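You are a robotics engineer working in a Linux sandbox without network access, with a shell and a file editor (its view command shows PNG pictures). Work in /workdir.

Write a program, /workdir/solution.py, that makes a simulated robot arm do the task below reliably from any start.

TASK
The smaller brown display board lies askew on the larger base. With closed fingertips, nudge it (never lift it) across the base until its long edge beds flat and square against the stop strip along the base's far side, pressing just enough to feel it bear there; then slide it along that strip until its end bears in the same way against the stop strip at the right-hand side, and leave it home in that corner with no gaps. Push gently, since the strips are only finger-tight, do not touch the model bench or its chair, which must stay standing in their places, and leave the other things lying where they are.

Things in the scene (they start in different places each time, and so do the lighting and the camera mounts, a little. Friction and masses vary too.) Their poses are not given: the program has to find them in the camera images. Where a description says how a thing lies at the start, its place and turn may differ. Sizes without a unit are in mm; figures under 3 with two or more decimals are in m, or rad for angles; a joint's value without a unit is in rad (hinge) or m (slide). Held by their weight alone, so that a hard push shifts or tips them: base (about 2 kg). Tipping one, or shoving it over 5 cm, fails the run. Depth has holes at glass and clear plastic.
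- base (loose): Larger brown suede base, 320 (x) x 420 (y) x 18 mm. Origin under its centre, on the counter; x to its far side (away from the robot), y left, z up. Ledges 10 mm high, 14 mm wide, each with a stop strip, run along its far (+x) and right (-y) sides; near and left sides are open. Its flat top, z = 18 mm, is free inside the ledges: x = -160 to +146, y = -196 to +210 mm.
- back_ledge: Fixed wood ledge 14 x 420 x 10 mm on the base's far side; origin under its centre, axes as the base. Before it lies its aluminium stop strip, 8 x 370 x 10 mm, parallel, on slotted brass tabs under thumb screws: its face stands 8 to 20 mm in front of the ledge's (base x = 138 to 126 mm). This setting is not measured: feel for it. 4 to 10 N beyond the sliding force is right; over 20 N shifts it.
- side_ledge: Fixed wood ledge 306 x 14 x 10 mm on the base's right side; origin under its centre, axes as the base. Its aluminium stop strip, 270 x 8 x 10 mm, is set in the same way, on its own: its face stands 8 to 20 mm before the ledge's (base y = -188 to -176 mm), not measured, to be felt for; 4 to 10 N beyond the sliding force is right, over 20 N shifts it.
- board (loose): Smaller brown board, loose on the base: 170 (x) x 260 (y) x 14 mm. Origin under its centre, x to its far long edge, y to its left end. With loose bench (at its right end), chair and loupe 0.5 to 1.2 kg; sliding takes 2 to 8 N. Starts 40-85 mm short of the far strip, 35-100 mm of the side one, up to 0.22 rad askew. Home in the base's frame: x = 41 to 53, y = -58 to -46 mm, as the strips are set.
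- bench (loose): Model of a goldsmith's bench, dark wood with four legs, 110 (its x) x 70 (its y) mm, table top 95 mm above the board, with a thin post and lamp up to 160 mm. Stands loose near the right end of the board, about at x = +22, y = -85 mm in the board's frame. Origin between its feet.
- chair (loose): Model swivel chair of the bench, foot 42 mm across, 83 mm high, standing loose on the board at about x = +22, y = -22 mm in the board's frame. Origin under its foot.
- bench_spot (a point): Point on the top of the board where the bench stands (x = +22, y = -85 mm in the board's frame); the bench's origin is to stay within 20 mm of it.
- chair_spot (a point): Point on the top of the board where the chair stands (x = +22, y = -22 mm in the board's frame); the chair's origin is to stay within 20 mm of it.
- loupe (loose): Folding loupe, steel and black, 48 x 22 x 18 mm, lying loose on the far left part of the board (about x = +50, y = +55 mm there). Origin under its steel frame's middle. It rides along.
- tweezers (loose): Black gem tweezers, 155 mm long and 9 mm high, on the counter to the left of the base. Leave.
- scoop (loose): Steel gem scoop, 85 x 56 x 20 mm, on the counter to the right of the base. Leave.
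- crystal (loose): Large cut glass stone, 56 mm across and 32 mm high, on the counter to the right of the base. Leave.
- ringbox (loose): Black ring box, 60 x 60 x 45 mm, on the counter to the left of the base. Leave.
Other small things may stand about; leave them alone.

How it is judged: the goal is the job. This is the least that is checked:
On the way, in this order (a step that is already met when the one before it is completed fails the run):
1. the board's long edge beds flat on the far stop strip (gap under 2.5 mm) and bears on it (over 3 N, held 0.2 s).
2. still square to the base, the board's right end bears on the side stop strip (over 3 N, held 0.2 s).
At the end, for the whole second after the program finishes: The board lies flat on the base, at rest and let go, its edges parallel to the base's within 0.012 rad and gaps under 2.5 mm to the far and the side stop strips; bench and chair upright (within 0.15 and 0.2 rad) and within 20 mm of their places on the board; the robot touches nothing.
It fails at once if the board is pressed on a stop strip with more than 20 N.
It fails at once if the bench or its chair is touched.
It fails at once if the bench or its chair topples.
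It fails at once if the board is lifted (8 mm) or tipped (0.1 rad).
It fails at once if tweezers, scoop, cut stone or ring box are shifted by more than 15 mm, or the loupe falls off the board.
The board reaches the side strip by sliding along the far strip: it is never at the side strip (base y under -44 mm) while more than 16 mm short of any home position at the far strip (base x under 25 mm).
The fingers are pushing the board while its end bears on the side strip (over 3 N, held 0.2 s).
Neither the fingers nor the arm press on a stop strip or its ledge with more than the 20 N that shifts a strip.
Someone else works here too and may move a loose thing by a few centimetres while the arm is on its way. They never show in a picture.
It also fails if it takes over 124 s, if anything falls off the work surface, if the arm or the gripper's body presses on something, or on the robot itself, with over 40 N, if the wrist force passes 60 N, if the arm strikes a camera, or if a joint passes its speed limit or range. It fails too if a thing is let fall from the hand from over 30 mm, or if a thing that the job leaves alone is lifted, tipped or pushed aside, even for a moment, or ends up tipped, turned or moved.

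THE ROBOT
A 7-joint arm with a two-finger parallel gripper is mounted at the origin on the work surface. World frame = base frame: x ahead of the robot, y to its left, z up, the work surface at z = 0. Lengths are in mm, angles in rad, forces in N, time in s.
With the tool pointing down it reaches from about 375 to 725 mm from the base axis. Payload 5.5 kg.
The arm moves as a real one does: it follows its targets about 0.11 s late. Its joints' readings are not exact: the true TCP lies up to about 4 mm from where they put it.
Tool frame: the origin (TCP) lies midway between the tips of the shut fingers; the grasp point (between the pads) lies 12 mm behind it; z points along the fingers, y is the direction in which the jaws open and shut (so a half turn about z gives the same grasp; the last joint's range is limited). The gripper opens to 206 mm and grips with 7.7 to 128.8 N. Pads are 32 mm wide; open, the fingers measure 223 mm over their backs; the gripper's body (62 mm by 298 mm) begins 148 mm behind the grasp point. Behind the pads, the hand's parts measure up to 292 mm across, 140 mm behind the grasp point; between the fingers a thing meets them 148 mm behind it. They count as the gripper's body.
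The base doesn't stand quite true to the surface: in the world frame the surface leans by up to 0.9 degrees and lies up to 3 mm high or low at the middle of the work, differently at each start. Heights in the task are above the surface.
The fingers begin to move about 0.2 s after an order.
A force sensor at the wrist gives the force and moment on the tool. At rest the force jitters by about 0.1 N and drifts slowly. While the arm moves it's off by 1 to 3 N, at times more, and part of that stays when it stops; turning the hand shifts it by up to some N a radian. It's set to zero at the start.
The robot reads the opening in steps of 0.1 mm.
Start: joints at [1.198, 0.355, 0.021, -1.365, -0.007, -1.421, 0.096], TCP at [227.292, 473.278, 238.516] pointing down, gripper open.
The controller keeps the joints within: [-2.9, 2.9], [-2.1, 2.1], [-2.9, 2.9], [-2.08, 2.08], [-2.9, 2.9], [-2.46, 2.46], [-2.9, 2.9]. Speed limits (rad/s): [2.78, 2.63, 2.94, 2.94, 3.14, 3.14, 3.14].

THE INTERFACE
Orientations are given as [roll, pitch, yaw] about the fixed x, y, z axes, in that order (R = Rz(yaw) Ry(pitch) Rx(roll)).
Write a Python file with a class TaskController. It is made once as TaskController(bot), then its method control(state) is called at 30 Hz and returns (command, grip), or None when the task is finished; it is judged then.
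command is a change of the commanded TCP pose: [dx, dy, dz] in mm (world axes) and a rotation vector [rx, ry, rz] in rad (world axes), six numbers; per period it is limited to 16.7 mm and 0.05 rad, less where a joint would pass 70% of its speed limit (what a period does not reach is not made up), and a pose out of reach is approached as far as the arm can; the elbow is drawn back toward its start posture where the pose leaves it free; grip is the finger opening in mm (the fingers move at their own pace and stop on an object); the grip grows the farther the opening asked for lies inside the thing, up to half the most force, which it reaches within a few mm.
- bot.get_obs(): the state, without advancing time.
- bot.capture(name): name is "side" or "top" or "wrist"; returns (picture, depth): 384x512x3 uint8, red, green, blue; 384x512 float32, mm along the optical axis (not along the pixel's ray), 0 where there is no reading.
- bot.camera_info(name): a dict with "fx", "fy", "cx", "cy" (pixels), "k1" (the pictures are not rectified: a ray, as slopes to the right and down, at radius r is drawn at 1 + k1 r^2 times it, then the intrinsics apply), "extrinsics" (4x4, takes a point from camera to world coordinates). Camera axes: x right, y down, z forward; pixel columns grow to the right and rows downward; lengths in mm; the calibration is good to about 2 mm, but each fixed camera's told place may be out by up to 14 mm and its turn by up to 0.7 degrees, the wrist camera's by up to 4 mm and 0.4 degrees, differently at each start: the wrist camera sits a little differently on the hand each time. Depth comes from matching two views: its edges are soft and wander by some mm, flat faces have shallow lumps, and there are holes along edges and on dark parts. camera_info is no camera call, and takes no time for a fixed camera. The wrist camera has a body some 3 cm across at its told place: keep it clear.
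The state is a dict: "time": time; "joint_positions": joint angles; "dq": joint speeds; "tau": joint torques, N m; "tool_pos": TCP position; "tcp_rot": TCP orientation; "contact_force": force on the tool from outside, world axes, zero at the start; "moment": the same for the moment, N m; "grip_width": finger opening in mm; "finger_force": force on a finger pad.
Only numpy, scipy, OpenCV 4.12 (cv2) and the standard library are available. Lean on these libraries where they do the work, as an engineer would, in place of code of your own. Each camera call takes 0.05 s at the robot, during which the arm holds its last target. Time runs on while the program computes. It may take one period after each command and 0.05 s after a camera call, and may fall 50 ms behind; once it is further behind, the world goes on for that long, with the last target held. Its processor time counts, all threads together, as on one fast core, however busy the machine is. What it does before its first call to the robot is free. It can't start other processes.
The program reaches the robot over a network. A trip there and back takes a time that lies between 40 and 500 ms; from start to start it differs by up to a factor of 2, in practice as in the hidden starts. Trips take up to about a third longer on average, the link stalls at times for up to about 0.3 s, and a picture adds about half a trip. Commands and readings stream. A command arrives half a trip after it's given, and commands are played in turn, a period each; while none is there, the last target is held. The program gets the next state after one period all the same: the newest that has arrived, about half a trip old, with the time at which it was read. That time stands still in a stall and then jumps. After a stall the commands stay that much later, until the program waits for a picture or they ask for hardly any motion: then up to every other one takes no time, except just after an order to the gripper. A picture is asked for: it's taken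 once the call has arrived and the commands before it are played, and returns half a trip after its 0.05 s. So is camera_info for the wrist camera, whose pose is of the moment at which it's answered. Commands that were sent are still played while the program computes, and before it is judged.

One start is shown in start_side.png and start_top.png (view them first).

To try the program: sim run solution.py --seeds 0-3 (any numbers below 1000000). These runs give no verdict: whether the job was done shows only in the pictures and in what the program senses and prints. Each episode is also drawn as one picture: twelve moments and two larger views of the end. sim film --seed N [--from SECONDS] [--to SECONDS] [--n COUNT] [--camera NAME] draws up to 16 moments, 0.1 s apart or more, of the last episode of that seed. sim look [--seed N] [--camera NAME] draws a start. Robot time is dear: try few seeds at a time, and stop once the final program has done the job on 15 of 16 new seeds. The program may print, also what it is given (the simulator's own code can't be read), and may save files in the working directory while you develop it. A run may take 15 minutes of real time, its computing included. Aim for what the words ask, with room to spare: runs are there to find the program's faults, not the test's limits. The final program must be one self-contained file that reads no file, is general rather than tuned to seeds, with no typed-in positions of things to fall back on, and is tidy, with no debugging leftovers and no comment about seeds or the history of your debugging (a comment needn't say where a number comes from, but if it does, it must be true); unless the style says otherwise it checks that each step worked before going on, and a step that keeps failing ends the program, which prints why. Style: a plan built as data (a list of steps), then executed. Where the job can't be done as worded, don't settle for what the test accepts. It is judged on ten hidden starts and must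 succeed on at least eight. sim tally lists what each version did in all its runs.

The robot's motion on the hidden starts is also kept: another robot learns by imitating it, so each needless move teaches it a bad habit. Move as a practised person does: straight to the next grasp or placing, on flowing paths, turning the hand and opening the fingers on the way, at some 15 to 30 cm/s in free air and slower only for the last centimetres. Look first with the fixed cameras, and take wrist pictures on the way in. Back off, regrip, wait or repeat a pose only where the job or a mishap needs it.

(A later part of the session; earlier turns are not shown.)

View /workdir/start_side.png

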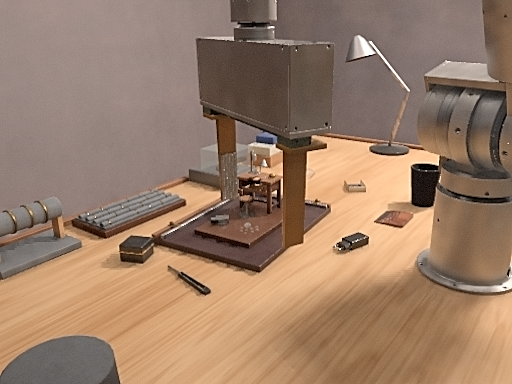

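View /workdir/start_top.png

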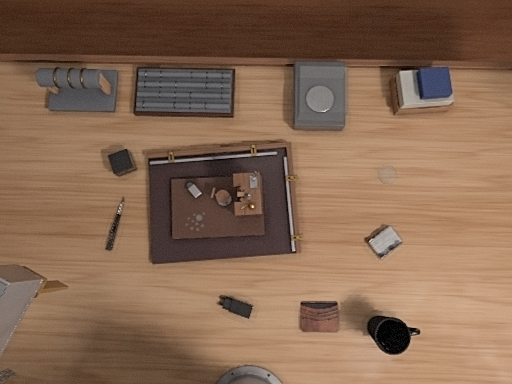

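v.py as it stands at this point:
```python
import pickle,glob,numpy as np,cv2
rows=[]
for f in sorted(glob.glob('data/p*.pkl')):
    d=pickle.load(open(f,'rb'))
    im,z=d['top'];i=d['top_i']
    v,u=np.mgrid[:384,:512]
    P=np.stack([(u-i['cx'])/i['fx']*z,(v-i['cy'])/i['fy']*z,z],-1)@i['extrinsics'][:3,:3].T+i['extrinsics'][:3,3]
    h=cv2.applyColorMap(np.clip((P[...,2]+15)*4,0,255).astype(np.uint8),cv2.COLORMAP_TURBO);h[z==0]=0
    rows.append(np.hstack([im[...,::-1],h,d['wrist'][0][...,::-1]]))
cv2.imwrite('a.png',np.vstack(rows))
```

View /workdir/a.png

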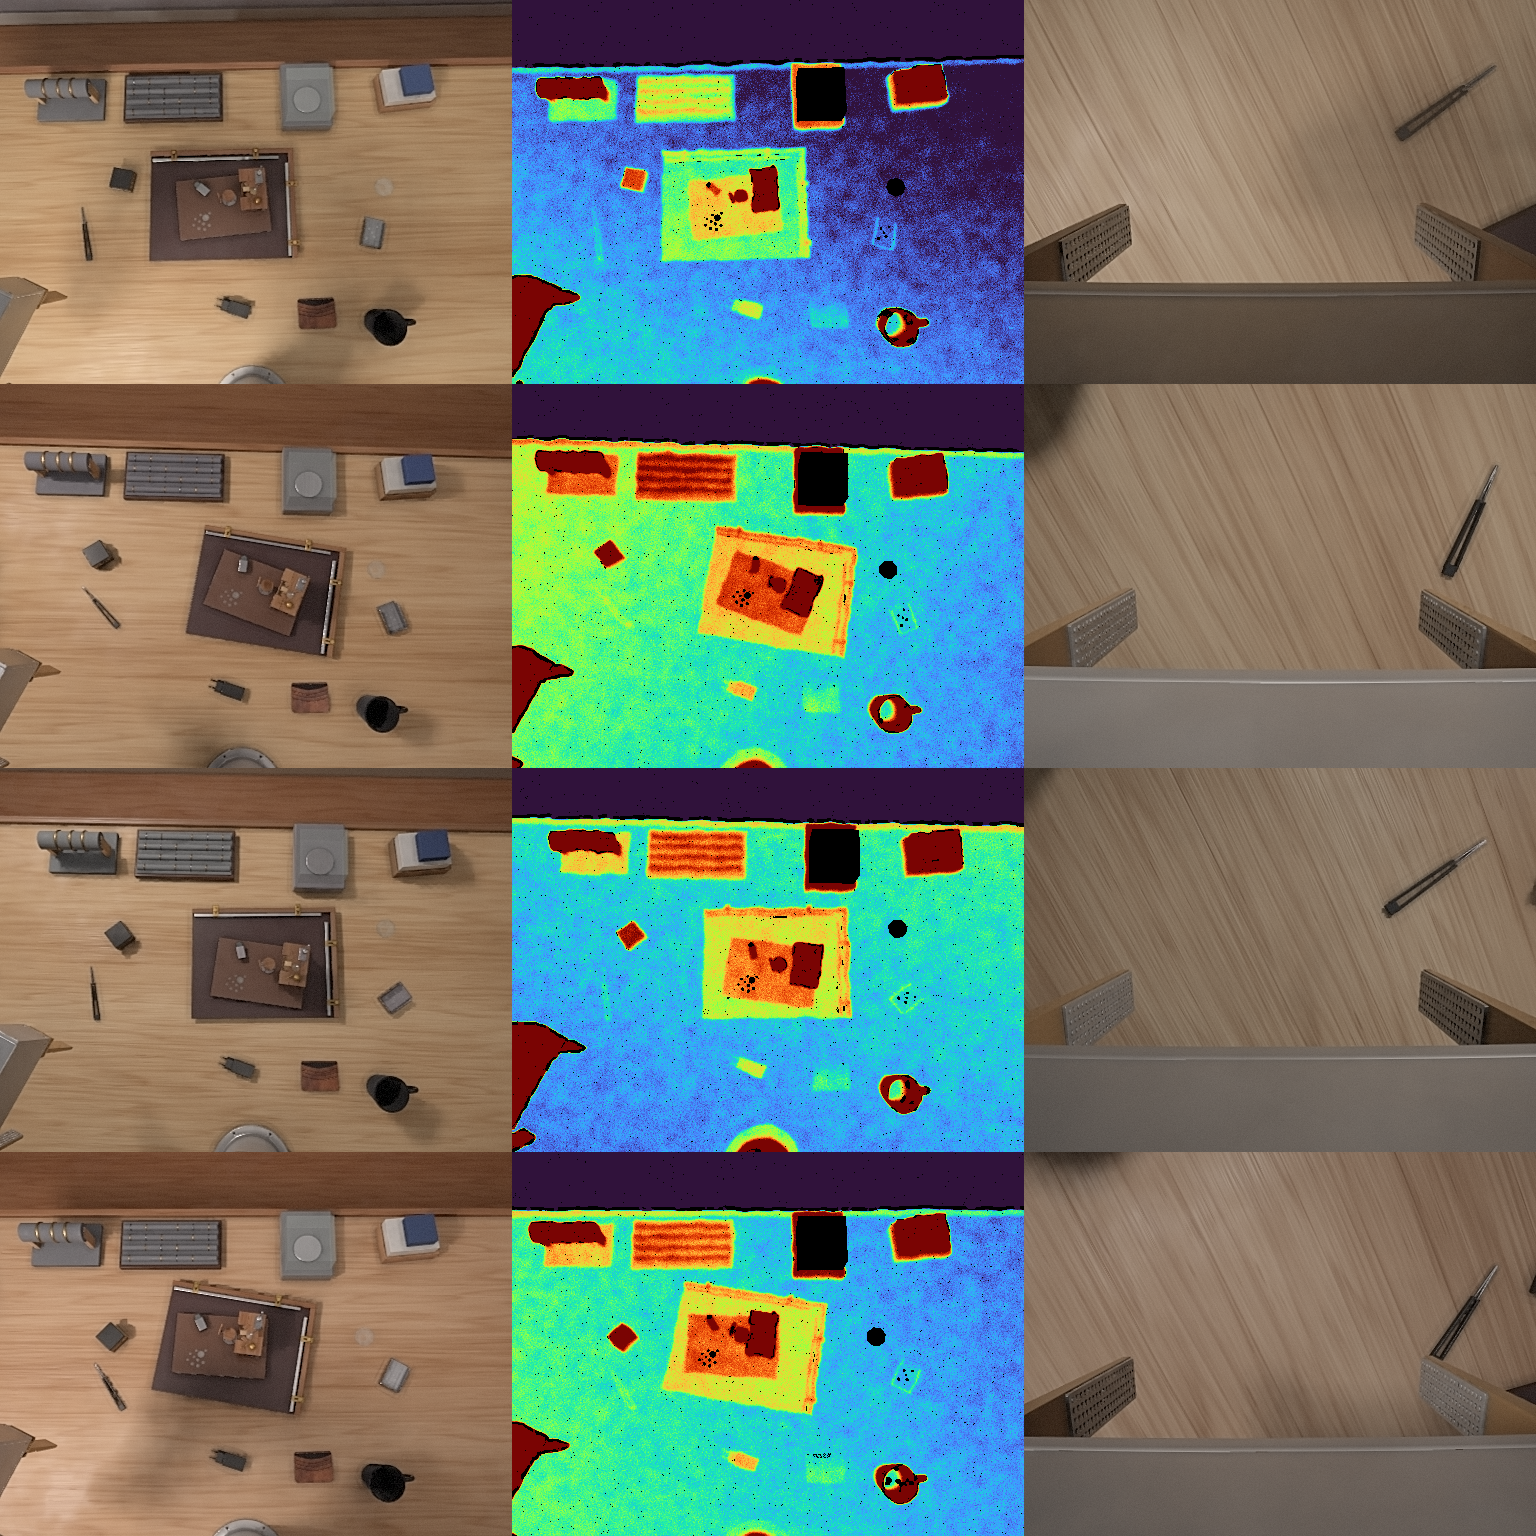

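```bash
cd /workdir; cat > common.py <<'E'
import numpy as np, cv2
from scipy.spatial.transform import Rotation as Rot
def rays(i):
    v,u=np.mgrid[:384,:512]
    d=np.stack([(u-i['cx'])/i['fx'],(v-i['cy'])/i['fy']],-1); s=d.copy()
    for _ in range(4): s=d/(1+i['k1']*(s**2).sum(-1,keepdims=True))
    return np.dstack([s,np.ones((384,512))])
def cloud(z,i,T=None):
    T=i['extrinsics'] if T is None else T
    return (rays(i)*z[...,None])@T[:3,:3].T+T[:3,3]
def plane(P,tols):
    A=np.c_[P[:,:2],np.ones(len(P))]; c=np.array([0,0,np.median(P[:,2])])
    for t in tols:
        k=np.abs(P[:,2]-A@c)<t; c=np.linalg.lstsq(A[k],P[k,2],rcond=None)[0]
    return c
def rot2(a): return np.array([[np.cos(a),-np.sin(a)],[np.sin(a),np.cos(a)]])
def findrect(xy,inside,size,yaws,cell=4.):
    best=None;c=xy.mean(0)
    for a in yaws:
        q=(xy-c)@rot2(a)/cell; lo=q.min(0); ij=(q-lo).astype(int); sh=ij.max(0)+1
        g=np.bincount(ij[:,0]*sh[1]+ij[:,1],np.where(inside,1.,-1.),sh[0]*sh[1]).reshape(sh).astype(np.float32)
        n=(np.array(size)/cell).round().astype(int)
        s=cv2.boxFilter(g,-1,(n[1],n[0]),normalize=False,borderType=cv2.BORDER_CONSTANT)
        k=np.array(np.unravel_index(s.argmax(),s.shape))
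        if best is None or s.max()>best[0]: best=(s.max(),np.r_[c+rot2(a)@((k+lo+0.5*(n%2))*cell),a])
    return best[1]
def coarse(z,i):
    P=cloud(z,i)[z>0]; P=P[(P[:,0]>250)&(P[:,0]<850)&(abs(P[:,1])<500)]
    c=plane(P[::5],(15,10,6,4,4)); h=P[:,2]-P[:,:2]@c[:2]-c[2]
    b=findrect(P[:,:2],h>9,(320,420),np.arange(-.5,.5,.02))
    q=(P[:,:2]-b[:2])@rot2(b[2]); k=(q[:,0]>-160)&(q[:,0]<122)&(q[:,1]>-172)&(q[:,1]<210)
    d=findrect(P[k,:2],h[k]>25,(170,260),b[2]+np.arange(-.4,.4,.01),2.)
    return c,b,d
E
cat > t.py <<'E'
from common import *
import glob,pickle,time
for f in sorted(glob.glob('data/p*.pkl')):
    d=pickle.load(open(f,'rb'));t=time.time()
    c,b,o=coarse(d['top'][1],d['top_i']);print(c.round(3),b.round(2),((o[:2]-b[:2])@rot2(b[2])).round(1),o[2]-b[2],time.time()-t)
    T=np.eye(4);T[:3,:3]=Rot.from_euler('xyz',d['obs']['tcp_rot']).as_matrix();T[:3,3]=d['obs']['tool_pos']
    print((np.linalg.inv(T)@d['wrist_i']['extrinsics']).round(3)[:3])
E
python3 t.py
cat common.py > e1.py; cat >> e1.py <<'E'
import pickle,time
class TaskController:
    def __init__(s,bot):
        s.bot=bot; s.st=bot.get_obs(); s.p=s.st['tool_pos'].copy(); s.R=Rot.from_euler('xyz',s.st['tcp_rot']); s.g=s.run(); s.log=[]; s.pics=[]
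    def control(s,st):
        s.st=st; s.log.append((dict(st),s.p.copy()))
        return next(s.g,None)
    def go(s,p,R,T):
        p0,R0=s.p.copy(),s.R; rv=(R*R0.inv()).as_rotvec(); n=int(T*30)
        for k in range(1,n+1):
            u=k/n; u=u*u*(3-2*u); q=p0+(p-p0)*u; Q=Rot.from_rotvec(rv*u)*R0
            c=np.r_[q-s.p,(Q*s.R.inv()).as_rotvec()]; s.p,s.R=q,Q
            yield c,0.
    def wait(s,T):
        for _ in range(int(T*30)): yield np.zeros(6),0.
    def snap(s,n='wrist'):
        im,z=s.bot.capture(n); o=s.bot.get_obs(); i=s.bot.camera_info(n); s.pics.append((n,im,z,i,o)); return z,i
    def run(s):
        c,b,o=coarse(*s.snap('top'))
        def W(x,y,h): 
            q=o[:2]+rot2(o[2])@[x,y]; return np.r_[q,h+18+(0)]
        R=Rot.from_euler('xyz',[np.pi,0,b[2]])
        yield from s.go(W(-135,-10,150),Rot.from_euler('xyz',[np.pi,-.3,b[2]]),2.5); yield from s.wait(.3); s.snap()
        yield from s.go(W(-135,-10,60),R,1.); yield from s.wait(.3); z,i=s.snap()
        P=cloud(z,i)[z>0]; q=(P[:,:2]-o[:2])@rot2(o[2]); k=(abs(q[:,0])<70)&(q[:,1]>10)&(q[:,1]<110)
        zt=np.median(P[k,2])-14; print('base top',zt)
        yield from s.go(W(-130,-10,zt-18+7),R,1.); yield from s.wait(.5); s.snap(); s.snap('side')
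        d=np.r_[rot2(b[2])[:,0],0]; f0=s.st['contact_force'].copy()
        rel=(o[:2]-b[:2])@rot2(b[2]); L=41-rel[0]+29-22
        yield from s.go(s.p+d*L,R,L/25); yield from s.wait(.5); s.snap()
        for k in range(900):
            if -(s.st['contact_force']-f0)@d>12: break
            s.p=s.p+d*.1; yield np.r_[d*.1,0,0,0],0.
        yield from s.wait(1.5); s.snap(); s.snap('side'); s.snap('top')
        yield from s.go(s.p-d*10,R,1.); yield from s.wait(1.)
        pickle.dump((s.log,s.pics,b,o),open('/workdir/data/e%d.pkl'%abs(b[1]*10),'wb'))
E
sim run e1.py --seeds 0-1; ls pics data
```

```text
[-0.016  0.01   0.72 ] [546.    90.01   0.  ] [-7.5  1.1] 0.09000000000000041 0.3320183753967285
[[ 0.00000e+00 -9.83000e-01 -1.85000e-01  6.93500e+01]
 [ 1.00000e+00  0.00000e+00  0.00000e+00  2.99600e+00]
 [-0.00000e+00 -1.85000e-01  9.83000e-01 -2.58197e+02]]
[0.007 0.013 3.671] [ 5.570e+02 -5.988e+01 -1.600e-01] [-14.9  29. ] -0.17999999999999983 0.31934189796447754
[[ 0.00000e+00 -9.83000e-01 -1.85000e-01  6.93430e+01]
 [ 1.00000e+00  0.00000e+00  0.00000e+00  3.00800e+00]
 [-0.00000e+00 -1.85000e-01  9.83000e-01 -2.58182e+02]]
[ 0.012 -0.004 -3.496] [ 5.615e+02 -3.143e+01  2.000e-02] [-30.6  13. ] -0.1399999999999998 0.3270294666290283
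[[ 0.00000e+00 -9.83000e-01 -1.85000e-01  6.93490e+01]
 [ 1.00000e+00  0.00000e+00  0.00000e+00  2.99700e+00]
 [-0.00000e+00 -1.85000e-01  9.83000e-01 -2.58192e+02]]
[-3.000e-03  1.100e-02  5.496e+00] [ 5.8499e+02  3.0960e+01 -1.8000e-01] [-4.6 38.7] 0.10000000000000042 0.3332691192626953
[[ 0.00000e+00 -9.83000e-01 -1.85000e-01  6.93490e+01]
 [ 1.00000e+00  0.00000e+00  0.00000e+00  2.99100e+00]
 [-0.00000e+00 -1.85000e-01  9.83000e-01 -2.58186e+02]]
seed 0: ran (21.88 s, 0.35 s of it while the program computed)
  peaks (forces smoothed over 0.04 s; joint_speed as a share of its limit): {'wrist_N': 21.13, 'joint_speed': 0.26}
  printed:
    base top 23.240535698091264
seed 1: ran (29.5 s, 0.34 s of it while the program computed)
  peaks (forces smoothed over 0.04 s; joint_speed as a share of its limit): {'wrist_N': 22.69, 'joint_speed': 0.36}
  printed:
    base top 17.326289623094368
seed 0 drawn, picture: /workdir/pics/film_6_0.png
seed 1 drawn, picture: /workdir/pics/film_6_1.png
2 run
data:
e309.pkl
e900.pkl
p1799213424439.pkl
p1799213424465.pkl
p1799213424595.pkl
p1799213424635.pkl

pics:
film_6_0.png
film_6_1.png
```

```bash
cd /workdir; cat > v.py <<'E'
import pickle,sys
from common import *
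log,pics,b,o=pickle.load(open('data/e900.pkl','rb'))
rows=[]
for n,im,z,i,ob in pics:
    if n!='wrist': continue
    P=cloud(z,i);h=cv2.applyColorMap(np.clip((P[...,2]+5)*4,0,255).astype(np.uint8),cv2.COLORMAP_TURBO);h[z==0]=0
    rows.append(np.hstack([im[...,::-1],h]))
rows.append(np.hstack([pics[-2][1],pics[-1][1]])[...,::-1])
cv2.imwrite('a.png',np.hstack([np.vstack(rows[:3]),np.vstack(rows[3:])]))
for f in ('e900','e309'):
  log,pics,b,o=pickle.load(open('data/%s.pkl'%f,'rb'))
  n=len(log)
  for k,(s,p) in enumerate(log):
    if k%12==0 and k<n-130 or k>=n-130 and k%3==0: print(k,'%.2f'%s['time'],p.round(1),(s['tool_pos']-p).round(2),s['contact_force'].round(1),s['grip_width'],s['finger_force'])
E
python3 v.py
```

View /workdir/a.png

```text
0 0.00 [227.1 472.9 238.1] [0. 0. 0.] [0. 0. 0.] 205.547 0.0
12 1.02 [239.3 445.2 233.3] [-12.03  28.1    5.29] [-0.4  0.2  0.2] 205.547 0.0
24 1.41 [270.1 375.3 221.2] [-25.99  61.45  11.19] [ 0.8  1.  -0.1] 124.976 0.0
36 1.82 [310.7 283.1 205.2] [-36.63  80.72  14.15] [0.2 1.9 1.2] 20.437 0.0
48 2.22 [352.4 188.4 188.7] [-39.52  83.71  14.12] [ 0.9  0.4 -1.6] 0.428 0.0
60 2.62 [386.5 111.1 175.3] [-32.15  67.77  11.09] [0.1 0.2 2.2] 0.428 0.0
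72 3.02 [404.1  70.9 168.3] [-15.11  31.51   7.21] [-1.1 -0.8 -0.9] 0.428 0.0
84 3.42 [405.  69. 168.] [-0.62 -0.72  1.  ] [-0.4 -0.5  0.2] 0.428 0.0
96 4.45 [405.   69.  136.3] [-1.    2.01 30.8 ] [-1.6  0.2  1. ] 0.428 0.0
108 4.84 [405.   69.   87.4] [ 3.28  2.6  44.99] [-0.6  0.6  0.2] 0.428 0.0
120 5.25 [405.  69.  78.] [4.61 0.16 5.76] [-0.5  0.6 -2.1] 0.428 0.0
132 6.29 [406.   69.1  66.4] [-0.58  0.34 12.25] [-0.7  0.1  0.1] 0.428 0.0
144 6.70 [408.9  69.4  35.9] [-2.51 -1.16 28.05] [-2.3 -1.9  1. ] 0.428 0.0
156 7.10 [409.9  69.5  24.3] [-1.29 -0.29  8.15] [-1.3  0.3 -0. ] 0.428 0.0
168 7.50 [409.9  69.5  24.3] [ 0.02  0.49 -0.05] [-1.  -0.1  0.4] 0.428 0.0
180 8.95 [414.8  69.5  24.3] [-4.63  0.1   0.4 ] [-0.9 -0.1  0.1] 0.428 0.0
192 9.35 [426.6  69.5  24.3] [-7.63  0.9   2.07] [-0.9 -0.4  0.4] 0.428 0.0
204 9.74 [441.5  69.5  24.3] [-12.49   0.29   0.39] [-0.7 -0.1  0.4] 0.428 0.0
216 10.12 [455.3  69.5  24.3] [-12.1    0.34   0.43] [-0.6 -0.1  0.4] 0.428 0.0
228 10.54 [464.1  69.5  24.3] [-7.39  0.36  0.22] [-4.   0.1 -2. ] 0.428 1.5007942260126583
240 10.95 [465.4  69.5  24.3] [-0.83  0.26  0.18] [-5.7  0.7  3.2] 0.428 2.559848054952454
252 12.00 [465.7  69.5  24.3] [0.14 0.52 0.5 ] [-0.7 -0.3 -0.2] 0.428 0.0
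264 12.40 [466.9  69.5  24.3] [-0.97  0.1   0.37] [-0.8 -0.3  0.3] 0.428 0.00017235296667195144
276 12.81 [468.1  69.5  24.3] [-1.55  0.3   0.26] [-6.1  0.4  3. ] 0.428 2.553148373553995
288 13.21 [469.3  69.5  24.3] [-1.27  0.3   0.33] [-4.9  0.1 -0.3] 0.428 1.815562845004024
300 13.60 [470.5  69.5  24.3] [-0.77  0.39  0.39] [-4.1  0.2 -1.5] 0.428 1.5511038835393265
312 14.01 [471.7  69.5  24.3] [-0.64  0.38  0.41] [-3.9  0.3 -1.9] 0.428 1.5051923179998994
324 14.41 [472.9  69.5  24.3] [-0.56  0.37  0.38] [-4.4  0.6 -1.3] 0.428 1.6397724521812052
336 14.81 [474.1  69.5  24.3] [-0.63  0.31  0.28] [-5.5  0.4  1.3] 0.428 2.2527346285642125
348 15.18 [475.3  69.5  24.3] [-0.9   0.23  0.12] [-6.5  0.3  3.4] 0.428 2.7131138002005173
360 15.60 [476.5  69.5  24.3] [-1.23  0.11 -0.17] [-6.4  0.2  3.2] 0.428 2.6161165318626445
372 16.01 [477.7  69.5  24.3] [-1.76 -0.02 -0.48] [-6.3  0.2  3.2] 0.428 2.6113279798300937
384 16.39 [478.9  69.5  24.3] [-1.62  0.09 -0.02] [-3.8  0.1 -1.5] 0.428 1.43278703908436
396 16.81 [480.1  69.5  24.3] [-0.95  0.37  0.48] [-4.2  0.3 -1.7] 0.428 1.4726800951757468
408 17.21 [481.3  69.5  24.3] [-0.77  0.42  0.7 ] [-4.2  0.5 -1.9] 0.428 1.4900954002223443
420 17.60 [482.5  69.5  24.3] [-0.63  0.45  0.94] [-4.1  0.2 -1.8] 0.428 1.4796848655441863
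432 18.01 [483.7  69.5  24.3] [-0.41  0.51  1.25] [-4.   0.4 -1.8] 0.428 1.4643943492410472
444 18.40 [484.9  69.5  24.3] [-0.97  0.35  0.73] [-5.9  0.2  3.1] 0.428 2.605625164724188
456 18.81 [486.1  69.5  24.3] [-0.99  0.31  0.52] [-5.1 -0.   1. ] 0.428 2.1145020464609843
468 19.20 [487.3  69.5  24.3] [-1.3   0.33  0.41] [-6.6 -0.1  3.2] 0.428 2.6073905781959184
480 19.61 [488.5  69.5  24.3] [-0.97  0.37  0.42] [-5.9  0.1  1.8] 0.428 2.455918603227474
492 20.01 [489.7  69.5  24.3] [-0.87  0.36  0.4 ] [-5.2 -0.   0.8] 0.428 2.0675118382496294
504 20.41 [490.9  69.5  24.3] [-1.07  0.36  0.4 ] [-5.3  0.2  0.5] 0.428 2.084190120367566
516 20.81 [492.1  69.5  24.3] [-1.13  0.38  0.39] [-5.8  0.3  0.9] 0.428 2.3835797286301386
528 21.21 [493.3  69.5  24.3] [-1.61  0.47  0.33] [-8.3  1.3  3.3] 0.428 3.6396095125301997
540 21.60 [494.5  69.5  24.3] [-1.99  0.74  0.29] [-9.8  2.6  4.6] 0.428 4.310212955788302
552 22.01 [495.7  69.5  24.3] [-2.09  0.96  0.25] [-9.9  3.7  4.3] 0.428 4.457616711461014
561 22.30 [496.6  69.5  24.3] [-2.17  1.04  0.21] [-10.    4.    4.3] 0.428 4.557448711566394
564 22.40 [496.9  69.5  24.3] [-2.2   1.05  0.2 ] [-10.1   4.2   3.9] 0.428 4.5323530057794414
567 22.51 [497.2  69.5  24.3] [-2.19  1.07  0.19] [-10.2   4.    3.9] 0.428 4.581293165811076
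570 22.60 [497.5  69.5  24.3] [-2.26  1.08  0.19] [-10.3   4.4   4.2] 0.428 4.696096813422628
573 22.71 [497.8  69.5  24.3] [-2.33  1.1   0.17] [-10.7   4.2   4. ] 0.428 4.796726635649975
576 22.80 [498.1  69.5  24.3] [-2.43  1.11  0.15] [-11.3   4.5   4.9] 0.428 5.13805831402351
579 22.90 [498.4  69.5  24.3] [-2.65  1.1   0.14] [-11.7   4.4   5.3] 0.428 5.393695756965826
582 23.01 [498.7  69.5  24.3] [-2.91  1.06  0.11] [-13.    4.3   6.3] 0.428 6.091360367099696
585 23.10 [498.8  69.5  24.3] [-2.97  1.04  0.07] [-14.1   4.4   6.9] 0.428 6.467006446291634
588 23.21 [498.8  69.5  24.3] [-2.95  0.99  0.03] [-14.7   4.7   7.8] 0.428 7.0014767251268495
591 23.31 [498.8  69.5  24.3] [-2.94  0.96 -0.01] [-16.1   4.5   8.9] 0.428 7.645635169028537
594 23.40 [498.8  69.5  24.3] [-2.94  0.93 -0.05] [-16.9   4.4   9.2] 0.428 7.984722455585143
597 23.51 [498.8  69.5  24.3] [-2.93  0.9  -0.08] [-17.3   4.6   9.5] 0.428 8.227814005804248
600 23.61 [498.8  69.5  24.3] [-2.93  0.9  -0.09] [-17.4   4.6  10.3] 0.428 8.288423696067184
603 23.70 [498.8  69.5  24.3] [-2.93  0.88 -0.1 ] [-17.8   4.5   9.6] 0.428 8.457691894291202
606 23.81 [498.8  69.5  24.3] [-2.91  0.88 -0.11] [-18.6   4.3  10.9] 0.428 8.905922697436495
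609 23.91 [498.8  69.5  24.3] [-2.91  0.89 -0.12] [-19.3   4.4  11.7] 0.428 9.2072238321839
612 24.01 [498.8  69.5  24.3] [-2.93  0.87 -0.13] [-17.8   4.3  10.3] 0.428 8.497921774105635
615 24.09 [498.8  69.5  24.3] [-2.91  0.87 -0.14] [-18.5   4.4  11. ] 0.428 8.858366164040845
618 24.19 [498.8  69.5  24.3] [-2.91  0.88 -0.15] [-19.3   4.3  12. ] 0.428 9.199552052474473
621 24.31 [498.8  69.5  24.3] [-2.92  0.85 -0.15] [-18.    4.4  10.4] 0.428 8.598182542336872
624 24.40 [498.8  69.5  24.3] [-2.91  0.86 -0.16] [-18.6   4.2  11.3] 0.428 8.96993330361866
627 24.50 [498.8  69.5  24.3] [-2.91  0.84 -0.17] [-19.3   4.3  12.1] 0.428 9.283766289144069
630 26.01 [498.7  69.5  24.3] [-2.78  0.83 -0.2 ] [-19.2   4.3  11.5] 0.428 9.193192128354326
633 26.11 [498.1  69.5  24.3] [-2.16  0.84 -0.19] [-19.2   4.1  11.6] 0.428 9.193600194037117
636 26.20 [497.1  69.5  24.3] [-1.16  0.83 -0.2 ] [-19.2   4.2  11.6] 0.428 9.194084562032003
639 26.31 [495.8  69.5  24.3] [ 0.13  0.83 -0.19] [-19.2   4.1  11.6] 0.428 9.193670821520072
642 26.42 [494.3  69.5  24.3] [ 1.59  0.83 -0.2 ] [-19.3   4.1  11.6] 0.428 9.194085185412177
645 26.51 [492.8  69.5  24.3] [ 3.08  0.82 -0.2 ] [-19.    4.1  10.8] 0.428 9.07636199464065
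648 26.62 [491.4  69.5  24.3] [ 4.31  0.56 -0.41] [-3.8  1.2  1.2] 0.428 1.5459894044215616
651 26.70 [490.2  69.5  24.3] [ 5.44  0.32 -0.95] [-1.6  0.1  0.4] 0.428 0.3104926888772752
654 26.82 [489.3  69.5  24.3] [ 4.68 -0.15 -1.3 ] [-1.2 -0.4 -0.1] 0.428 0.0
657 26.91 [488.9  69.5  24.3] [ 3.11 -0.19 -0.89] [-1.2  0.   0.4] 0.428 0.0
660 27.02 [488.8  69.5  24.3] [ 1.92 -0.15 -0.07] [-0.8  0.1  0.3] 0.428 0.0
663 27.12 [488.8  69.5  24.3] [ 1.35 -0.29  0.47] [-0.9 -0.2  0.3] 0.428 0.0
666 27.22 [488.8  69.5  24.3] [ 0.73 -0.28  0.57] [-0.8 -0.1  0.1] 0.428 0.0
669 27.32 [488.8  69.5  24.3] [ 0.43 -0.2   0.52] [-0.8 -0.1  0. ] 0.428 0.0
672 27.42 [488.8  69.5  24.3] [ 0.48 -0.21  0.51] [-0.7 -0.1 -0.1] 0.428 0.0
675 27.51 [488.8  69.5  24.3] [ 0.46 -0.14  0.51] [-0.7 -0.2  0.1] 0.428 0.0
678 27.61 [488.8  69.5  24.3] [0.37 0.11 0.48] [-0.7  0.   0. ] 0.428 0.0
681 27.70 [488.8  69.5  24.3] [0.35 0.19 0.46] [-0.8 -0.1 -0.1] 0.428 0.0
684 27.81 [488.8  69.5  24.3] [0.33 0.25 0.45] [-0.9 -0.   0.1] 0.428 0.0
687 27.92 [488.8  69.5  24.3] [0.33 0.3  0.45] [-0.9 -0.1 -0.1] 0.428 0.0
0 0.00 [227.1 472.9 238.1] [0. 0. 0.] [0. 0. 0.] 205.547 0.0
12 1.08 [242.5 445.3 233.3] [-15.27  28.     5.12] [ 0.   0.1 -0.4] 205.547 0.0
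24 1.48 [281.5 375.7 221.2] [-38.85  69.82  12.34] [0.4 1.  0.6] 131.396 0.0
36 1.86 [332.8 283.9 205.2] [-57.07  98.19  16.99] [ 1.6 -1.1 -0.3] 35.416999999999994 0.0
48 2.29 [385.6 189.6 188.7] [-54.32  93.45  16.03] [1.8 0.5 0.9] 0.428 0.0
60 2.69 [428.6 112.5 175.3] [-44.59  76.67  12.9 ] [ 0.3 -0.7 -0.1] 0.428 0.0
72 3.08 [451.   72.6 168.3] [-22.58  41.37   8.6 ] [2.1 0.5 1.3] 0.428 0.0
84 3.48 [452.   70.7 168. ] [-0.7   1.61  0.9 ] [ 1.3 -1.4 -0.1] 0.428 0.0
96 4.66 [452.   70.7 136.3] [-0.74  0.61 31.12] [ 1.4 -0.7  1.2] 0.428 0.0
108 5.06 [452.   70.7  87.4] [ 0.34 -0.43 48.45] [ 0.9 -2.  -0.1] 0.428 0.0
120 5.47 [452.   70.7  78. ] [ 1.67 -2.95  7.63] [ 0.9 -1.5 -0.6] 0.428 0.0
132 6.59 [453.1  70.6  67.7] [-0.56  0.58 10.93] [ 1.1 -1.  -0.3] 0.428 0.0
144 6.99 [456.   70.4  40.6] [-2.61  1.16 29.81] [ 1.3 -1.2  1.1] 0.428 0.0
156 7.40 [457.   70.3  30.2] [-1.28 -0.6   9.73] [ 0.9 -0.8  0.6] 0.428 0.0
168 7.81 [457.   70.3  30.2] [-0.22  0.66 -0.3 ] [ 1.4 -0.9 -0.1] 0.428 0.0
180 9.41 [461.9  69.4  30.2] [-4.71  1.13  0.42] [ 0.8 -1.   0.2] 0.428 0.0
192 9.80 [473.8  67.3  30.2] [-11.62   2.62   1.11] [ 0.5 -1.1 -0.1] 0.428 0.0
204 10.22 [488.4  64.6  30.2] [-15.55   3.2    0.35] [-9.3  1.9  6.2] 0.428 4.9448019744249905
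216 10.60 [501.4  62.2  30.2] [-14.92   2.77   0.09] [-4.5 -0.7  1.5] 0.428 2.9806313720473554
228 11.02 [508.4  61.   30.2] [-8.35  1.55  0.03] [-4.8 -0.7  1.6] 0.428 3.0564249453891534
240 11.40 [508.8  60.9  30.2] [-1.53  0.31 -0.  ] [-5.2 -0.6  1.6] 0.428 3.0884312046691775
252 12.62 [509.4  60.8  30.2] [-1.11  0.37 -0.72] [-7.3 -0.7  5.6] 0.428 4.184923412685748
264 13.00 [510.5  60.6  30.2] [-1.92  0.56 -0.96] [-7.3 -0.8  5.8] 0.428 4.300523829006124
276 13.40 [511.7  60.4  30.2] [-2.46  0.53 -1.43] [-7.9  0.2  6.1] 0.428 4.5158871516468935
288 13.80 [512.9  60.1  30.2] [-3.53  0.5  -1.84] [-8.   0.9  6. ] 0.428 4.410231982183177
300 14.19 [514.1  59.9  30.2] [-4.13  0.36 -1.95] [-5.7  0.2  2.2] 0.428 3.291627929675087
306 14.41 [514.7  59.8  30.2] [-3.54  0.46 -1.78] [-4.6  1.  -2.2] 0.428 2.8714112832713568
309 14.52 [515.   59.8  30.2] [-3.55  0.72 -1.81] [-6.2  1.9 -1.6] 0.428 3.5910724852146814
312 14.62 [515.3  59.7  30.2] [-3.68  0.88 -1.83] [-6.5  2.  -1.3] 0.428 3.732620678638341
315 14.70 [515.6  59.7  30.2] [-3.9   0.95 -1.79] [-7.   2.8 -2.1] 0.428 4.055823354137829
318 14.82 [515.9  59.6  30.2] [-3.92  1.24 -1.76] [-7.6  4.  -2.7] 0.428 4.2982280829164665
321 14.92 [516.1  59.6  30.2] [-4.05  1.44 -1.74] [-7.8  4.3 -3.3] 0.428 4.533794257440604
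324 15.03 [516.4  59.5  30.2] [-4.19  1.61 -1.7 ] [-8.6  5.  -3.3] 0.428 4.8859718345920555
327 15.12 [516.7  59.4  30.2] [-4.36  1.75 -1.67] [-9.1  5.6 -3.2] 0.428 5.18618766014697
330 15.22 [516.8  59.4  30.2] [-4.33  1.84 -1.63] [-9.7  6.1 -3.3] 0.428 5.530808936746325
333 15.32 [516.8  59.4  30.2] [-4.19  1.94 -1.59] [-10.5   6.6  -3.3] 0.428 5.887007065757643
336 15.43 [516.8  59.4  30.2] [-4.03  2.05 -1.53] [-11.1   7.3  -3.1] 0.428 6.277012765490326
339 15.52 [516.8  59.4  30.2] [-3.88  2.14 -1.47] [-12.    7.7  -3.1] 0.428 6.591248994845955
342 15.62 [516.8  59.4  30.2] [-3.81  2.22 -1.5 ] [-11.8   8.1  -3.2] 0.428 6.702843681414379
345 15.72 [516.8  59.4  30.2] [-3.75  2.27 -1.54] [-12.    8.1  -3. ] 0.428 6.7856269534968305
348 15.82 [516.8  59.4  30.2] [-3.69  2.34 -1.59] [-12.2   8.3  -3.3] 0.428 6.871788361095241
351 15.90 [516.8  59.4  30.2] [-3.64  2.38 -1.63] [-12.3   8.4  -3.2] 0.428 6.939709273137851
354 16.01 [516.8  59.4  30.2] [-3.58  2.45 -1.67] [-12.7   8.6  -3.1] 0.428 7.045574729054351
357 16.12 [516.8  59.4  30.2] [-3.53  2.5  -1.71] [-12.8   8.7  -2.9] 0.428 7.168804873799672
360 16.21 [516.8  59.4  30.2] [-3.47  2.53 -1.75] [-13.5   8.6  -2.4] 0.428 7.462411933229305
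363 16.32 [516.8  59.4  30.2] [-3.43  2.53 -1.79] [-14.8   8.8  -1. ] 0.428 8.11566507210955
366 16.40 [516.8  59.4  30.2] [-3.44  2.53 -1.8 ] [-14.1   8.8  -0.2] 0.428 7.726069091877434
369 16.52 [516.8  59.4  30.2] [-3.42  2.54 -1.84] [-14.7   9.    1.2] 0.428 8.073004659090657
372 16.62 [516.8  59.4  30.2] [-3.43  2.55 -1.87] [-15.    8.9   2.1] 0.428 8.26906097063329
375 18.37 [516.7  59.4  30.2] [-3.27  2.51 -1.97] [-16.6   9.1   5.5] 0.428 9.04113291122485
378 18.48 [516.1  59.6  30.2] [-2.66  2.41 -1.96] [-16.5   9.1   5.5] 0.428 9.040945900487714
381 18.57 [515.1  59.7  30.2] [-1.67  2.23 -1.96] [-16.5   9.1   5.6] 0.428 9.041191713768058
384 18.67 [513.8  60.   30.2] [-0.4   1.99 -1.97] [-16.6   9.1   5.5] 0.428 9.041250619338825
387 18.77 [512.4  60.2  30.2] [ 1.03  1.73 -1.97] [-16.6   9.2   5.5] 0.428 9.063535435125232
390 18.88 [510.9  60.5  30.2] [ 2.47  1.46 -1.99] [-14.6   9.9   6.4] 0.428 8.221391674596816
393 18.94 [509.5  60.8  30.2] [ 3.62  0.82 -2.07] [-7.2  5.1  3. ] 0.428 4.406325530289905
396 19.07 [508.4  61.   30.2] [ 4.39 -0.48 -1.82] [-1.  -0.3 -1.5] 0.428 1.1253822533763014
399 19.16 [507.5  61.1  30.2] [ 5.01 -0.75 -1.47] [ 0.9 -1.2  0. ] 0.428 0.002657314462339855
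402 19.24 [507.   61.2  30.2] [ 4.49 -1.05 -0.86] [ 0.6 -1.1  0.1] 0.428 0.0
405 19.38 [507.   61.2  30.2] [ 2.69 -0.38 -0.07] [ 0.7 -1.3 -0.5] 0.428 0.0
408 19.48 [507.   61.2  30.2] [ 1.61 -0.03  0.28] [ 0.8 -1.2 -0.3] 0.428 0.0
411 19.57 [507.   61.2  30.2] [0.74 0.01 0.43] [ 1.3 -1.1  0. ] 0.428 0.0
414 19.68 [507.   61.2  30.2] [0.27 0.17 0.44] [ 1.  -0.9 -0.1] 0.428 0.0
417 19.78 [507.   61.2  30.2] [0.3  0.25 0.44] [ 1.4 -1.   0.1] 0.428 0.0
420 19.88 [507.   61.2  30.2] [0.35 0.24 0.43] [ 1.1 -1.1  0.1] 0.428 0.0
423 19.98 [507.   61.2  30.2] [0.38 0.27 0.44] [ 1.2 -1.1  0.1] 0.428 0.0
426 20.07 [507.   61.2  30.2] [0.39 0.27 0.44] [ 1.3 -1.1 -0. ] 0.428 0.0
429 20.18 [507.   61.2  30.2] [0.41 0.27 0.44] [ 1.4 -1.   0.2] 0.428 0.0
432 20.27 [507.   61.2  30.2] [0.16 0.22 0.33] [ 1.3 -1.3 -0. ] 0.428 0.0
```

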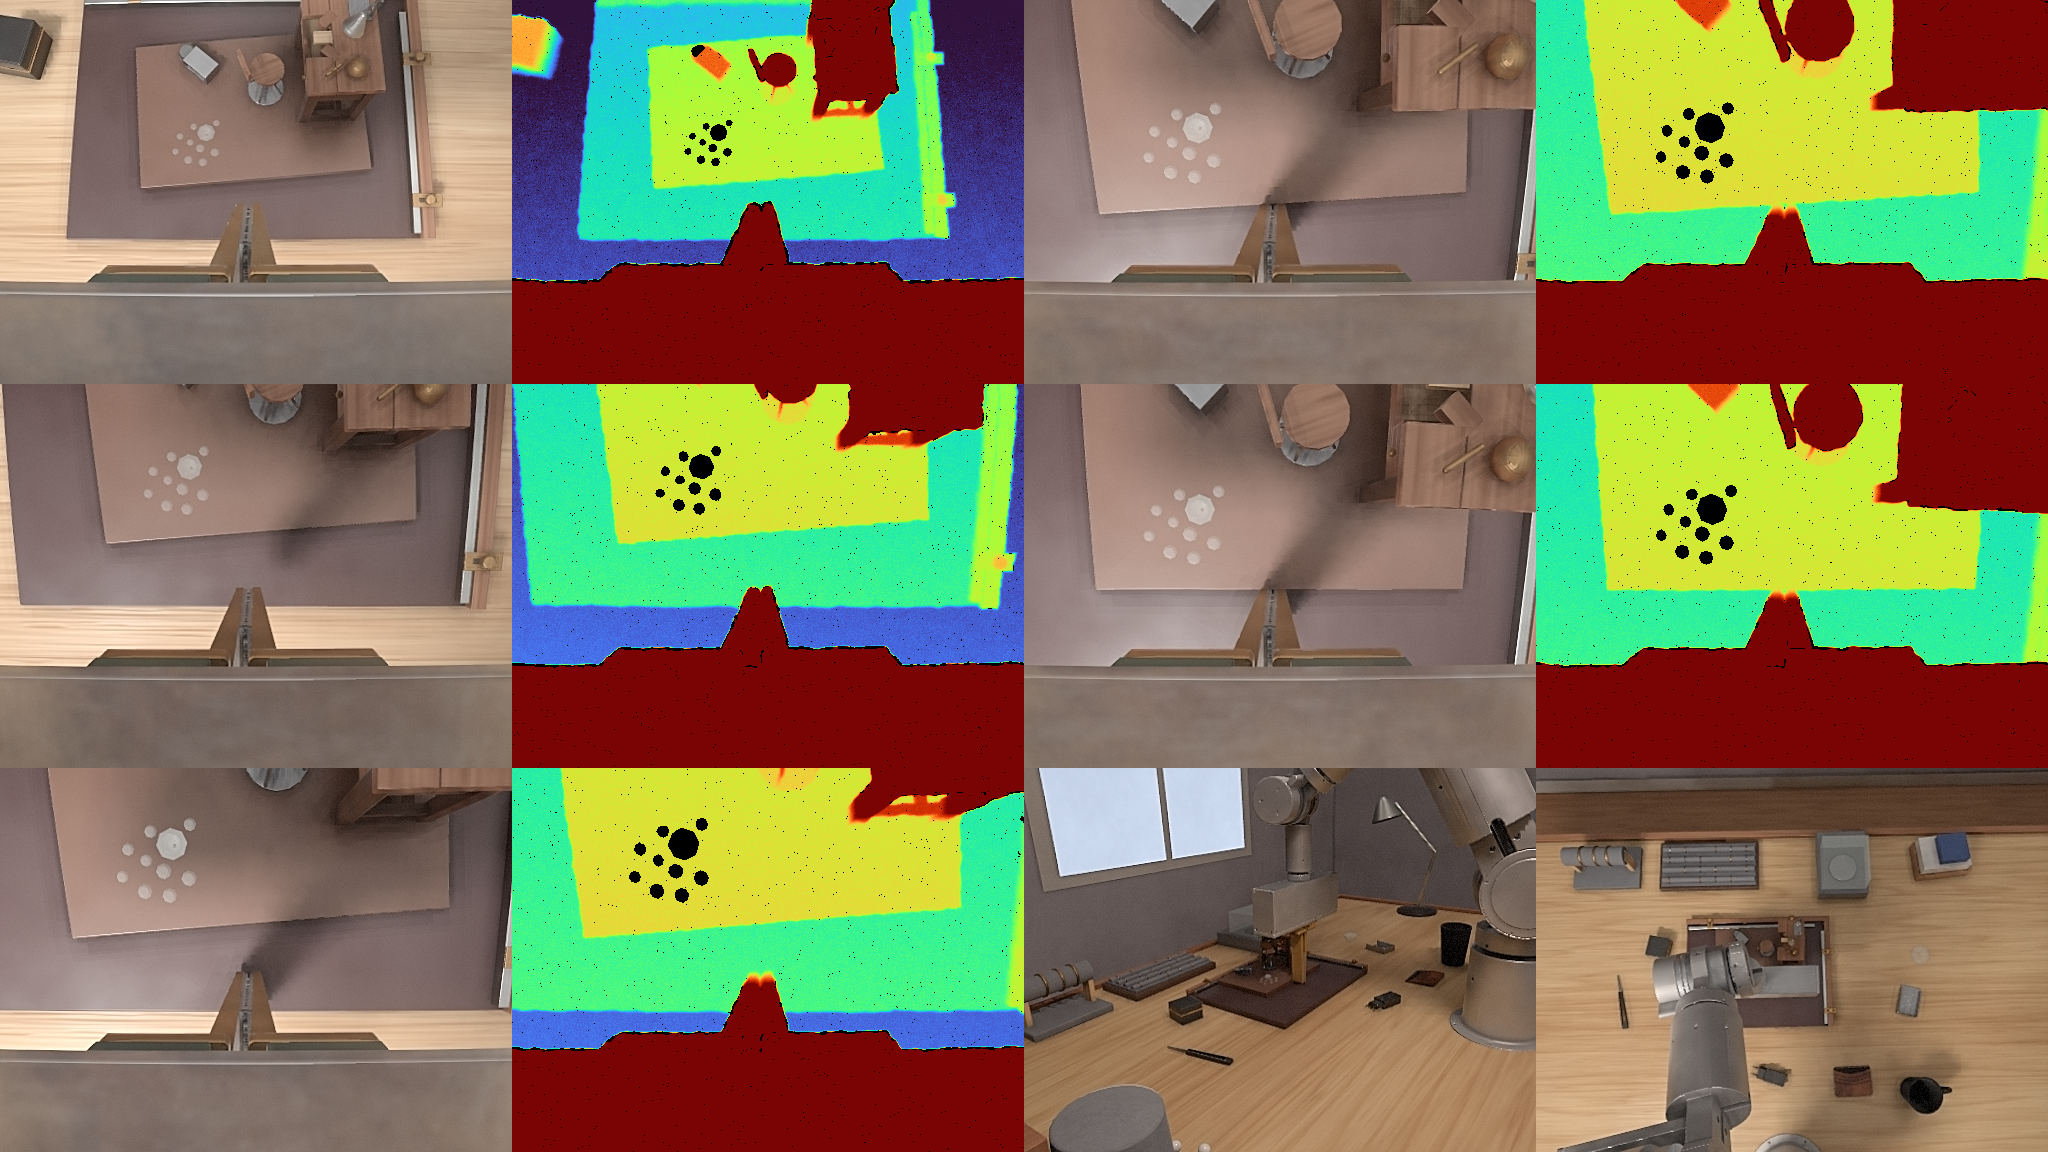

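```bash
cd /workdir; cat > t.py <<'E'
from common import *
import pickle,time
from scipy.optimize import least_squares
def levels(P,c,tols=(6,4,3,2.5)):
    L=np.array([-18,0,14.]);A=np.c_[P[:,:2],np.ones(len(P))];h=P[:,2]-A@c
    offs=np.arange(-25,25.5,1.);sc=[sum(np.sqrt((abs(h-o-l)<3).sum()) for l in L) for o in offs]
    c=c+[0,0,offs[np.argmax(sc)]]
    for t in tols:
        h=P[:,2]-A@c;l=L[abs(h[:,None]-L).argmin(1)];k=abs(h-l)<t
        c=np.linalg.lstsq(A[k],P[k,2]-l[k],rcond=None)[0]
    h=P[:,2]-A@c; print('   levels',[(np.median(h[abs(h-l)<4]).round(2),h[abs(h-l)<4].std().round(2)) for l in L if (abs(h-l)<4).sum()>20],c.round(4))
    return c
def proj(P,i):
    T=i['extrinsics'];q=(P-T[:3,3])@T[:3,:3];s=q[...,:2]/q[...,2:];s=s*(1+i['k1']*(s**2).sum(-1,keepdims=True))
    return s*[i['fx'],i['fy']]+[i['cx'],i['cy']]
def edge(H,i,c,pose,n,off,span,top,bot,reach):
    R=rot2(pose[2]);n=np.array(n,float);t=abs(n[::-1]);N=R@n
    S=pose[:2]+(n*off+np.arange(*span,4.)[:,None]*t)@R.T
    mid=(top+bot)/2;face=(i['extrinsics'][:2,3]-S)@N>0
    d=np.arange(-reach-7,reach+8.);XY=S[:,None]+d[:,None]*N
    Z=XY@c[:2]+c[2]+np.where(face,mid,top)[:,None]
    uv=proj(np.dstack([XY,Z]),i).astype(np.float32)
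    h=cv2.remap(H,uv,None,cv2.INTER_LINEAR,borderValue=np.nan)
    a,b=h[:,7:-8],h[:,8:-7]
    ok=(a>=mid)&(b<mid)&(abs(h[:,1:-14]-top)<3)&(abs(h[:,15:]-bot)<3)
    r,k=np.nonzero(ok);e=d[7+k]+(a[r,k]-mid)/(a[r,k]-b[r,k])
    return S[r]+e[:,None]*N
BO=[((-1,0),85,(-120,120),14,0),((1,0),85,(-120,120),14,0),((0,1),130,(-75,75),14,0),((0,-1),130,(-75,75),14,0)]
BA=[((-1,0),160,(-170,200),0,-18),((0,1),210,(-150,120),0,-18),((-1,0),-132,(-160,180),10,0),((0,1),-182,(-140,115),10,0)]
for f in ('e900','e309'):
  log,pics,b,o=pickle.load(open('data/%s.pkl'%f,'rb'));print(f,b,o)
  for n,im,z,i,ob in pics:
    if n!='wrist': continue
    z=cv2.medianBlur(z,3);P=cloud(z,i);Q=P[::4,::4][z[::4,::4]>0];Q=Q[Q[:,2]<70]
    print(' tcp',ob['tool_pos'].round(1))
    c=levels(Q,np.array([0,0,18.]));H=(P[...,2]-P[...,:2]@c[:2]-c[2]).astype(np.float32);H[z==0]=np.nan
    for name,E,p in(('base',BA,b),('board',BO,o)):
      for e in E:
        q=(edge(H,i,c,p,*e,70 if name=='board' else 25)-p[:2])@rot2(p[2])
        if len(q)<6: continue
        ax=0 if e[0][0] else 1
        s=least_squares(lambda x:q[:,ax]-x[0]-x[1]*q[:,1-ax],[np.median(q[:,ax]),0],loss='cauchy')
        print('    ',name,e[:2],len(q),'off %.2f ang %.4f mad %.2f'%(s.x[0],p[2]+s.x[1]*(1 if ax else -1),np.median(abs(s.fun))))
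    T=(P-ob['tool_pos'])@Rot.from_euler('xyz',ob['tcp_rot']).as_matrix();T=T[z>0]
    out=[]
    for z0 in(-20,-30,-40,-60,-80,-100):
        k=(abs(T[:,2]-z0)<5)&(abs(T[:,1])<25)&(abs(T[:,0]-16)<10);out.append((np.median(T[k,0]),np.percentile(T[k,1],2),np.percentile(T[k,1],98)))
    print('    finger',np.round(out,1).tolist())
E
python3 t.py
```

```text
e900 [5.46002625e+02 9.00092068e+01 4.44089210e-16] [5.38521148e+02 9.11420685e+01 9.00000000e-02]
 tcp [404.3  68.5 167.8]
   levels [(np.float64(-18.03), np.float64(0.56)), (np.float64(0.0), np.float64(0.67)), (np.float64(13.99), np.float64(1.23))] [-2.00000e-02 -8.00000e-04  2.52844e+01]
     base ((-1, 0), 160) 75 off -157.45 ang 0.0022 mad 0.42
     base ((0, 1), 210) 68 off 194.86 ang -0.0019 mad 0.49
     base ((-1, 0), -132) 19 off 129.26 ang -0.0142 mad 0.53
     base ((0, 1), -182) 64 off -200.63 ang -0.0000 mad 0.42
     board ((-1, 0), 85) 58 off -83.69 ang 0.0810 mad 0.30
     board ((1, 0), 85) 41 off 86.64 ang 0.0872 mad 0.49
     board ((0, 1), 130) 38 off 110.97 ang 0.0838 mad 0.40
     board ((0, -1), 130) 14 off -149.49 ang 0.0859 mad 0.22
    finger [[12.6, -12.0, 8.3], [12.8, -11.7, 6.6], [12.9, -11.7, 7.5], [13.4, -12.9, 7.3], [13.3, -13.4, 7.8], [13.5, -14.7, 9.9]]
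 tcp [405.7  71.2  78.6]
   levels [(np.float64(-17.99), np.float64(0.55)), (np.float64(-0.0), np.float64(0.61)), (np.float64(13.96), np.float64(0.94))] [-2.10000e-02  2.10000e-03  2.79967e+01]
     base ((-1, 0), 160) 80 off -157.47 ang -0.0033 mad 0.34
     base ((0, 1), 210) 29 off 191.31 ang -0.0147 mad 0.39
     base ((0, 1), -182) 34 off -202.99 ang -0.0057 mad 0.30
     board ((-1, 0), 85) 58 off -84.40 ang 0.0792 mad 0.27
     board ((0, 1), 130) 30 off 108.75 ang 0.0781 mad 0.29
     board ((0, -1), 130) 12 off -151.94 ang 0.0584 mad 0.09
    finger [[12.9, -12.0, 6.3], [12.8, -10.7, 6.8], [12.7, -10.5, 7.9], [13.0, -11.9, 9.9], [13.3, -12.1, 9.2], [13.4, -14.0, 11.0]]
 tcp [409.2  70.1  23.5]
   levels [(np.float64(-17.98), np.float64(0.59)), (np.float64(0.0), np.float64(0.51)), (np.float64(13.98), np.float64(0.64))] [-1.70000e-02  1.70000e-03  2.72891e+01]
     base ((-1, 0), 160) 73 off -154.58 ang -0.0014 mad 0.30
     base ((0, 1), -182) 12 off -198.65 ang 0.0228 mad 0.25
     board ((-1, 0), 85) 58 off -81.43 ang 0.0811 mad 0.20
     board ((0, 1), 130) 27 off 109.49 ang 0.0753 mad 0.21
     board ((0, -1), 130) 13 off -149.55 ang 0.0804 mad 0.23
    finger [[13.5, -12.1, 7.1], [13.5, -11.6, 8.0], [13.4, -13.3, 7.5], [13.9, -12.5, 8.4], [14.0, -13.5, 9.1], [14.0, -14.7, 9.9]]
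 tcp [465.3  70.   24.8]
   levels [(np.float64(0.0), np.float64(0.5)), (np.float64(13.97), np.float64(0.7))] [-1.57000e-02  3.70000e-03  2.63927e+01]
     base ((0, 1), -182) 28 off -200.14 ang 0.0082 mad 0.17
     board ((-1, 0), 85) 52 off -59.19 ang 0.0609 mad 0.28
     board ((0, 1), 130) 33 off 108.07 ang 0.0579 mad 0.27
     board ((0, -1), 130) 13 off -150.63 ang 0.0868 mad 0.13
    finger [[13.3, -12.9, 7.1], [13.1, -13.3, 8.2], [13.2, -12.9, 7.4], [13.9, -14.0, 7.5], [13.6, -13.9, 9.2], [13.9, -14.9, 10.1]]
 tcp [495.9  70.3  24.1]
   levels [(np.float64(0.01), np.float64(0.42)), (np.float64(13.99), np.float64(0.62))] [-1.88000e-02  2.50000e-03  2.74965e+01]
     base ((0, 1), -182) 27 off -200.26 ang 0.0106 mad 0.24
     board ((-1, 0), 85) 51 off -29.36 ang 0.0031 mad 0.23
     board ((0, 1), 130) 24 off 107.16 ang -0.0017 mad 0.28
     board ((0, -1), 130) 13 off -153.88 ang 0.0032 mad 0.31
    finger [[13.1, -12.7, 7.1], [13.0, -12.7, 6.6], [12.9, -13.6, 7.4], [13.2, -13.9, 8.6], [13.3, -13.2, 8.5], [13.5, -15.9, 10.1]]
e309 [ 5.84991151e+02  3.09564926e+01 -1.80000000e-01] [ 5.87412935e+02  6.98878381e+01 -8.00000000e-02]
 tcp [452.4  70.9 168.4]
   levels [(np.float64(-18.0), np.float64(0.54)), (np.float64(-0.01), np.float64(0.8)), (np.float64(13.9), np.float64(1.19))] [-6.70000e-03  1.41000e-02  2.21065e+01]
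     base ((-1, 0), 160) 16 off -175.62 ang -0.1746 mad 0.29
     base ((0, 1), 210) 68 off 203.05 ang -0.1764 mad 0.35
     base ((-1, 0), -132) 59 off 117.66 ang -0.1762 mad 0.53
     base ((0, 1), -182) 63 off -187.06 ang -0.1775 mad 0.33
     board ((-1, 0), 85) 54 off -102.69 ang -0.0764 mad 0.26
     board ((1, 0), 85) 34 off 67.11 ang -0.0686 mad 0.30
     board ((0, 1), 130) 36 off 125.62 ang -0.0665 mad 0.38
     board ((0, -1), 130) 10 off -135.65 ang -0.1006 mad 0.67
    finger [[12.2, -7.4, 11.3], [12.7, -7.0, 10.3], [13.1, -8.6, 10.6], [12.8, -8.2, 11.6], [12.7, -9.0, 12.8], [12.8, -9.8, 13.9]]
 tcp [453.3  72.9  78.7]
   levels [(np.float64(-17.95), np.float64(0.5)), (np.float64(-0.01), np.float64(0.64)), (np.float64(13.97), np.float64(0.77))] [-5.70000e-03  1.49000e-02  2.45144e+01]
     base ((-1, 0), 160) 79 off -174.26 ang -0.1775 mad 0.37
     base ((0, 1), 210) 46 off 201.63 ang -0.1763 mad 0.38
     base ((0, 1), -182) 42 off -188.23 ang -0.1781 mad 0.25
     board ((-1, 0), 85) 60 off -101.55 ang -0.0747 mad 0.24
     board ((0, 1), 130) 30 off 123.92 ang -0.0753 mad 0.24
     board ((0, -1), 130) 8 off -136.70 ang -0.1070 mad 0.28
    finger [[12.1, -5.5, 10.4], [12.4, -5.7, 11.0], [12.6, -6.5, 11.6], [12.5, -8.6, 13.1], [12.5, -8.0, 14.0], [12.8, -8.7, 14.4]]
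 tcp [456.8  70.7  30.1]
   levels [(np.float64(-17.93), np.float64(0.63)), (np.float64(0.01), np.float64(0.47)), (np.float64(13.97), np.float64(0.6))] [-2.40000e-03  1.65000e-02  2.36485e+01]
     base ((-1, 0), 160) 35 off -172.55 ang -0.1779 mad 0.45
     board ((-1, 0), 85) 60 off -99.95 ang -0.0757 mad 0.27
     board ((0, 1), 130) 28 off 125.01 ang -0.0819 mad 0.21
     board ((0, -1), 130) 8 off -134.69 ang -0.0918 mad 0.13
    finger [[12.8, -9.7, 11.1], [13.1, -8.4, 11.3], [13.3, -9.3, 11.6], [13.1, -10.1, 11.1], [13.2, -10.1, 12.5], [13.5, -10.7, 13.9]]
 tcp [508.3  61.2  29.5]
   levels [(np.float64(-17.82), np.float64(0.79)), (np.float64(0.02), np.float64(0.48)), (np.float64(13.97), np.float64(0.59))] [-5.7000e-03  1.6100e-02  2.3749e+01]
     base ((0, 1), 210) 8 off 199.50 ang -0.2072 mad 0.15
     board ((-1, 0), 85) 54 off -65.17 ang -0.0516 mad 0.28
     board ((0, 1), 130) 35 off 122.85 ang -0.0579 mad 0.23
     board ((0, -1), 130) 12 off -136.20 ang -0.0482 mad 0.23
    finger [[12.4, -7.5, 10.4], [12.5, -8.6, 11.5], [12.9, -8.1, 11.6], [12.9, -10.3, 11.4], [13.2, -9.8, 12.6], [13.1, -10.1, 14.2]]
 tcp [513.4  62.   28.3]
   levels [(np.float64(-18.03), np.float64(0.96)), (np.float64(0.02), np.float64(0.45)), (np.float64(13.98), np.float64(0.57))] [-5.70000e-03  1.60000e-02  2.38968e+01]
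     base ((0, 1), 210) 9 off 199.30 ang -0.2139 mad 0.09
     board ((-1, 0), 85) 52 off -59.97 ang -0.0641 mad 0.34
     board ((0, 1), 130) 34 off 123.95 ang -0.0669 mad 0.27
     board ((0, -1), 130) 12 off -135.34 ang -0.0726 mad 0.17
    finger [[12.6, -8.8, 11.2], [12.8, -8.4, 10.8], [13.1, -9.6, 11.0], [12.9, -9.7, 11.0], [12.9, -9.3, 13.4], [13.2, -10.2, 13.2]]
```

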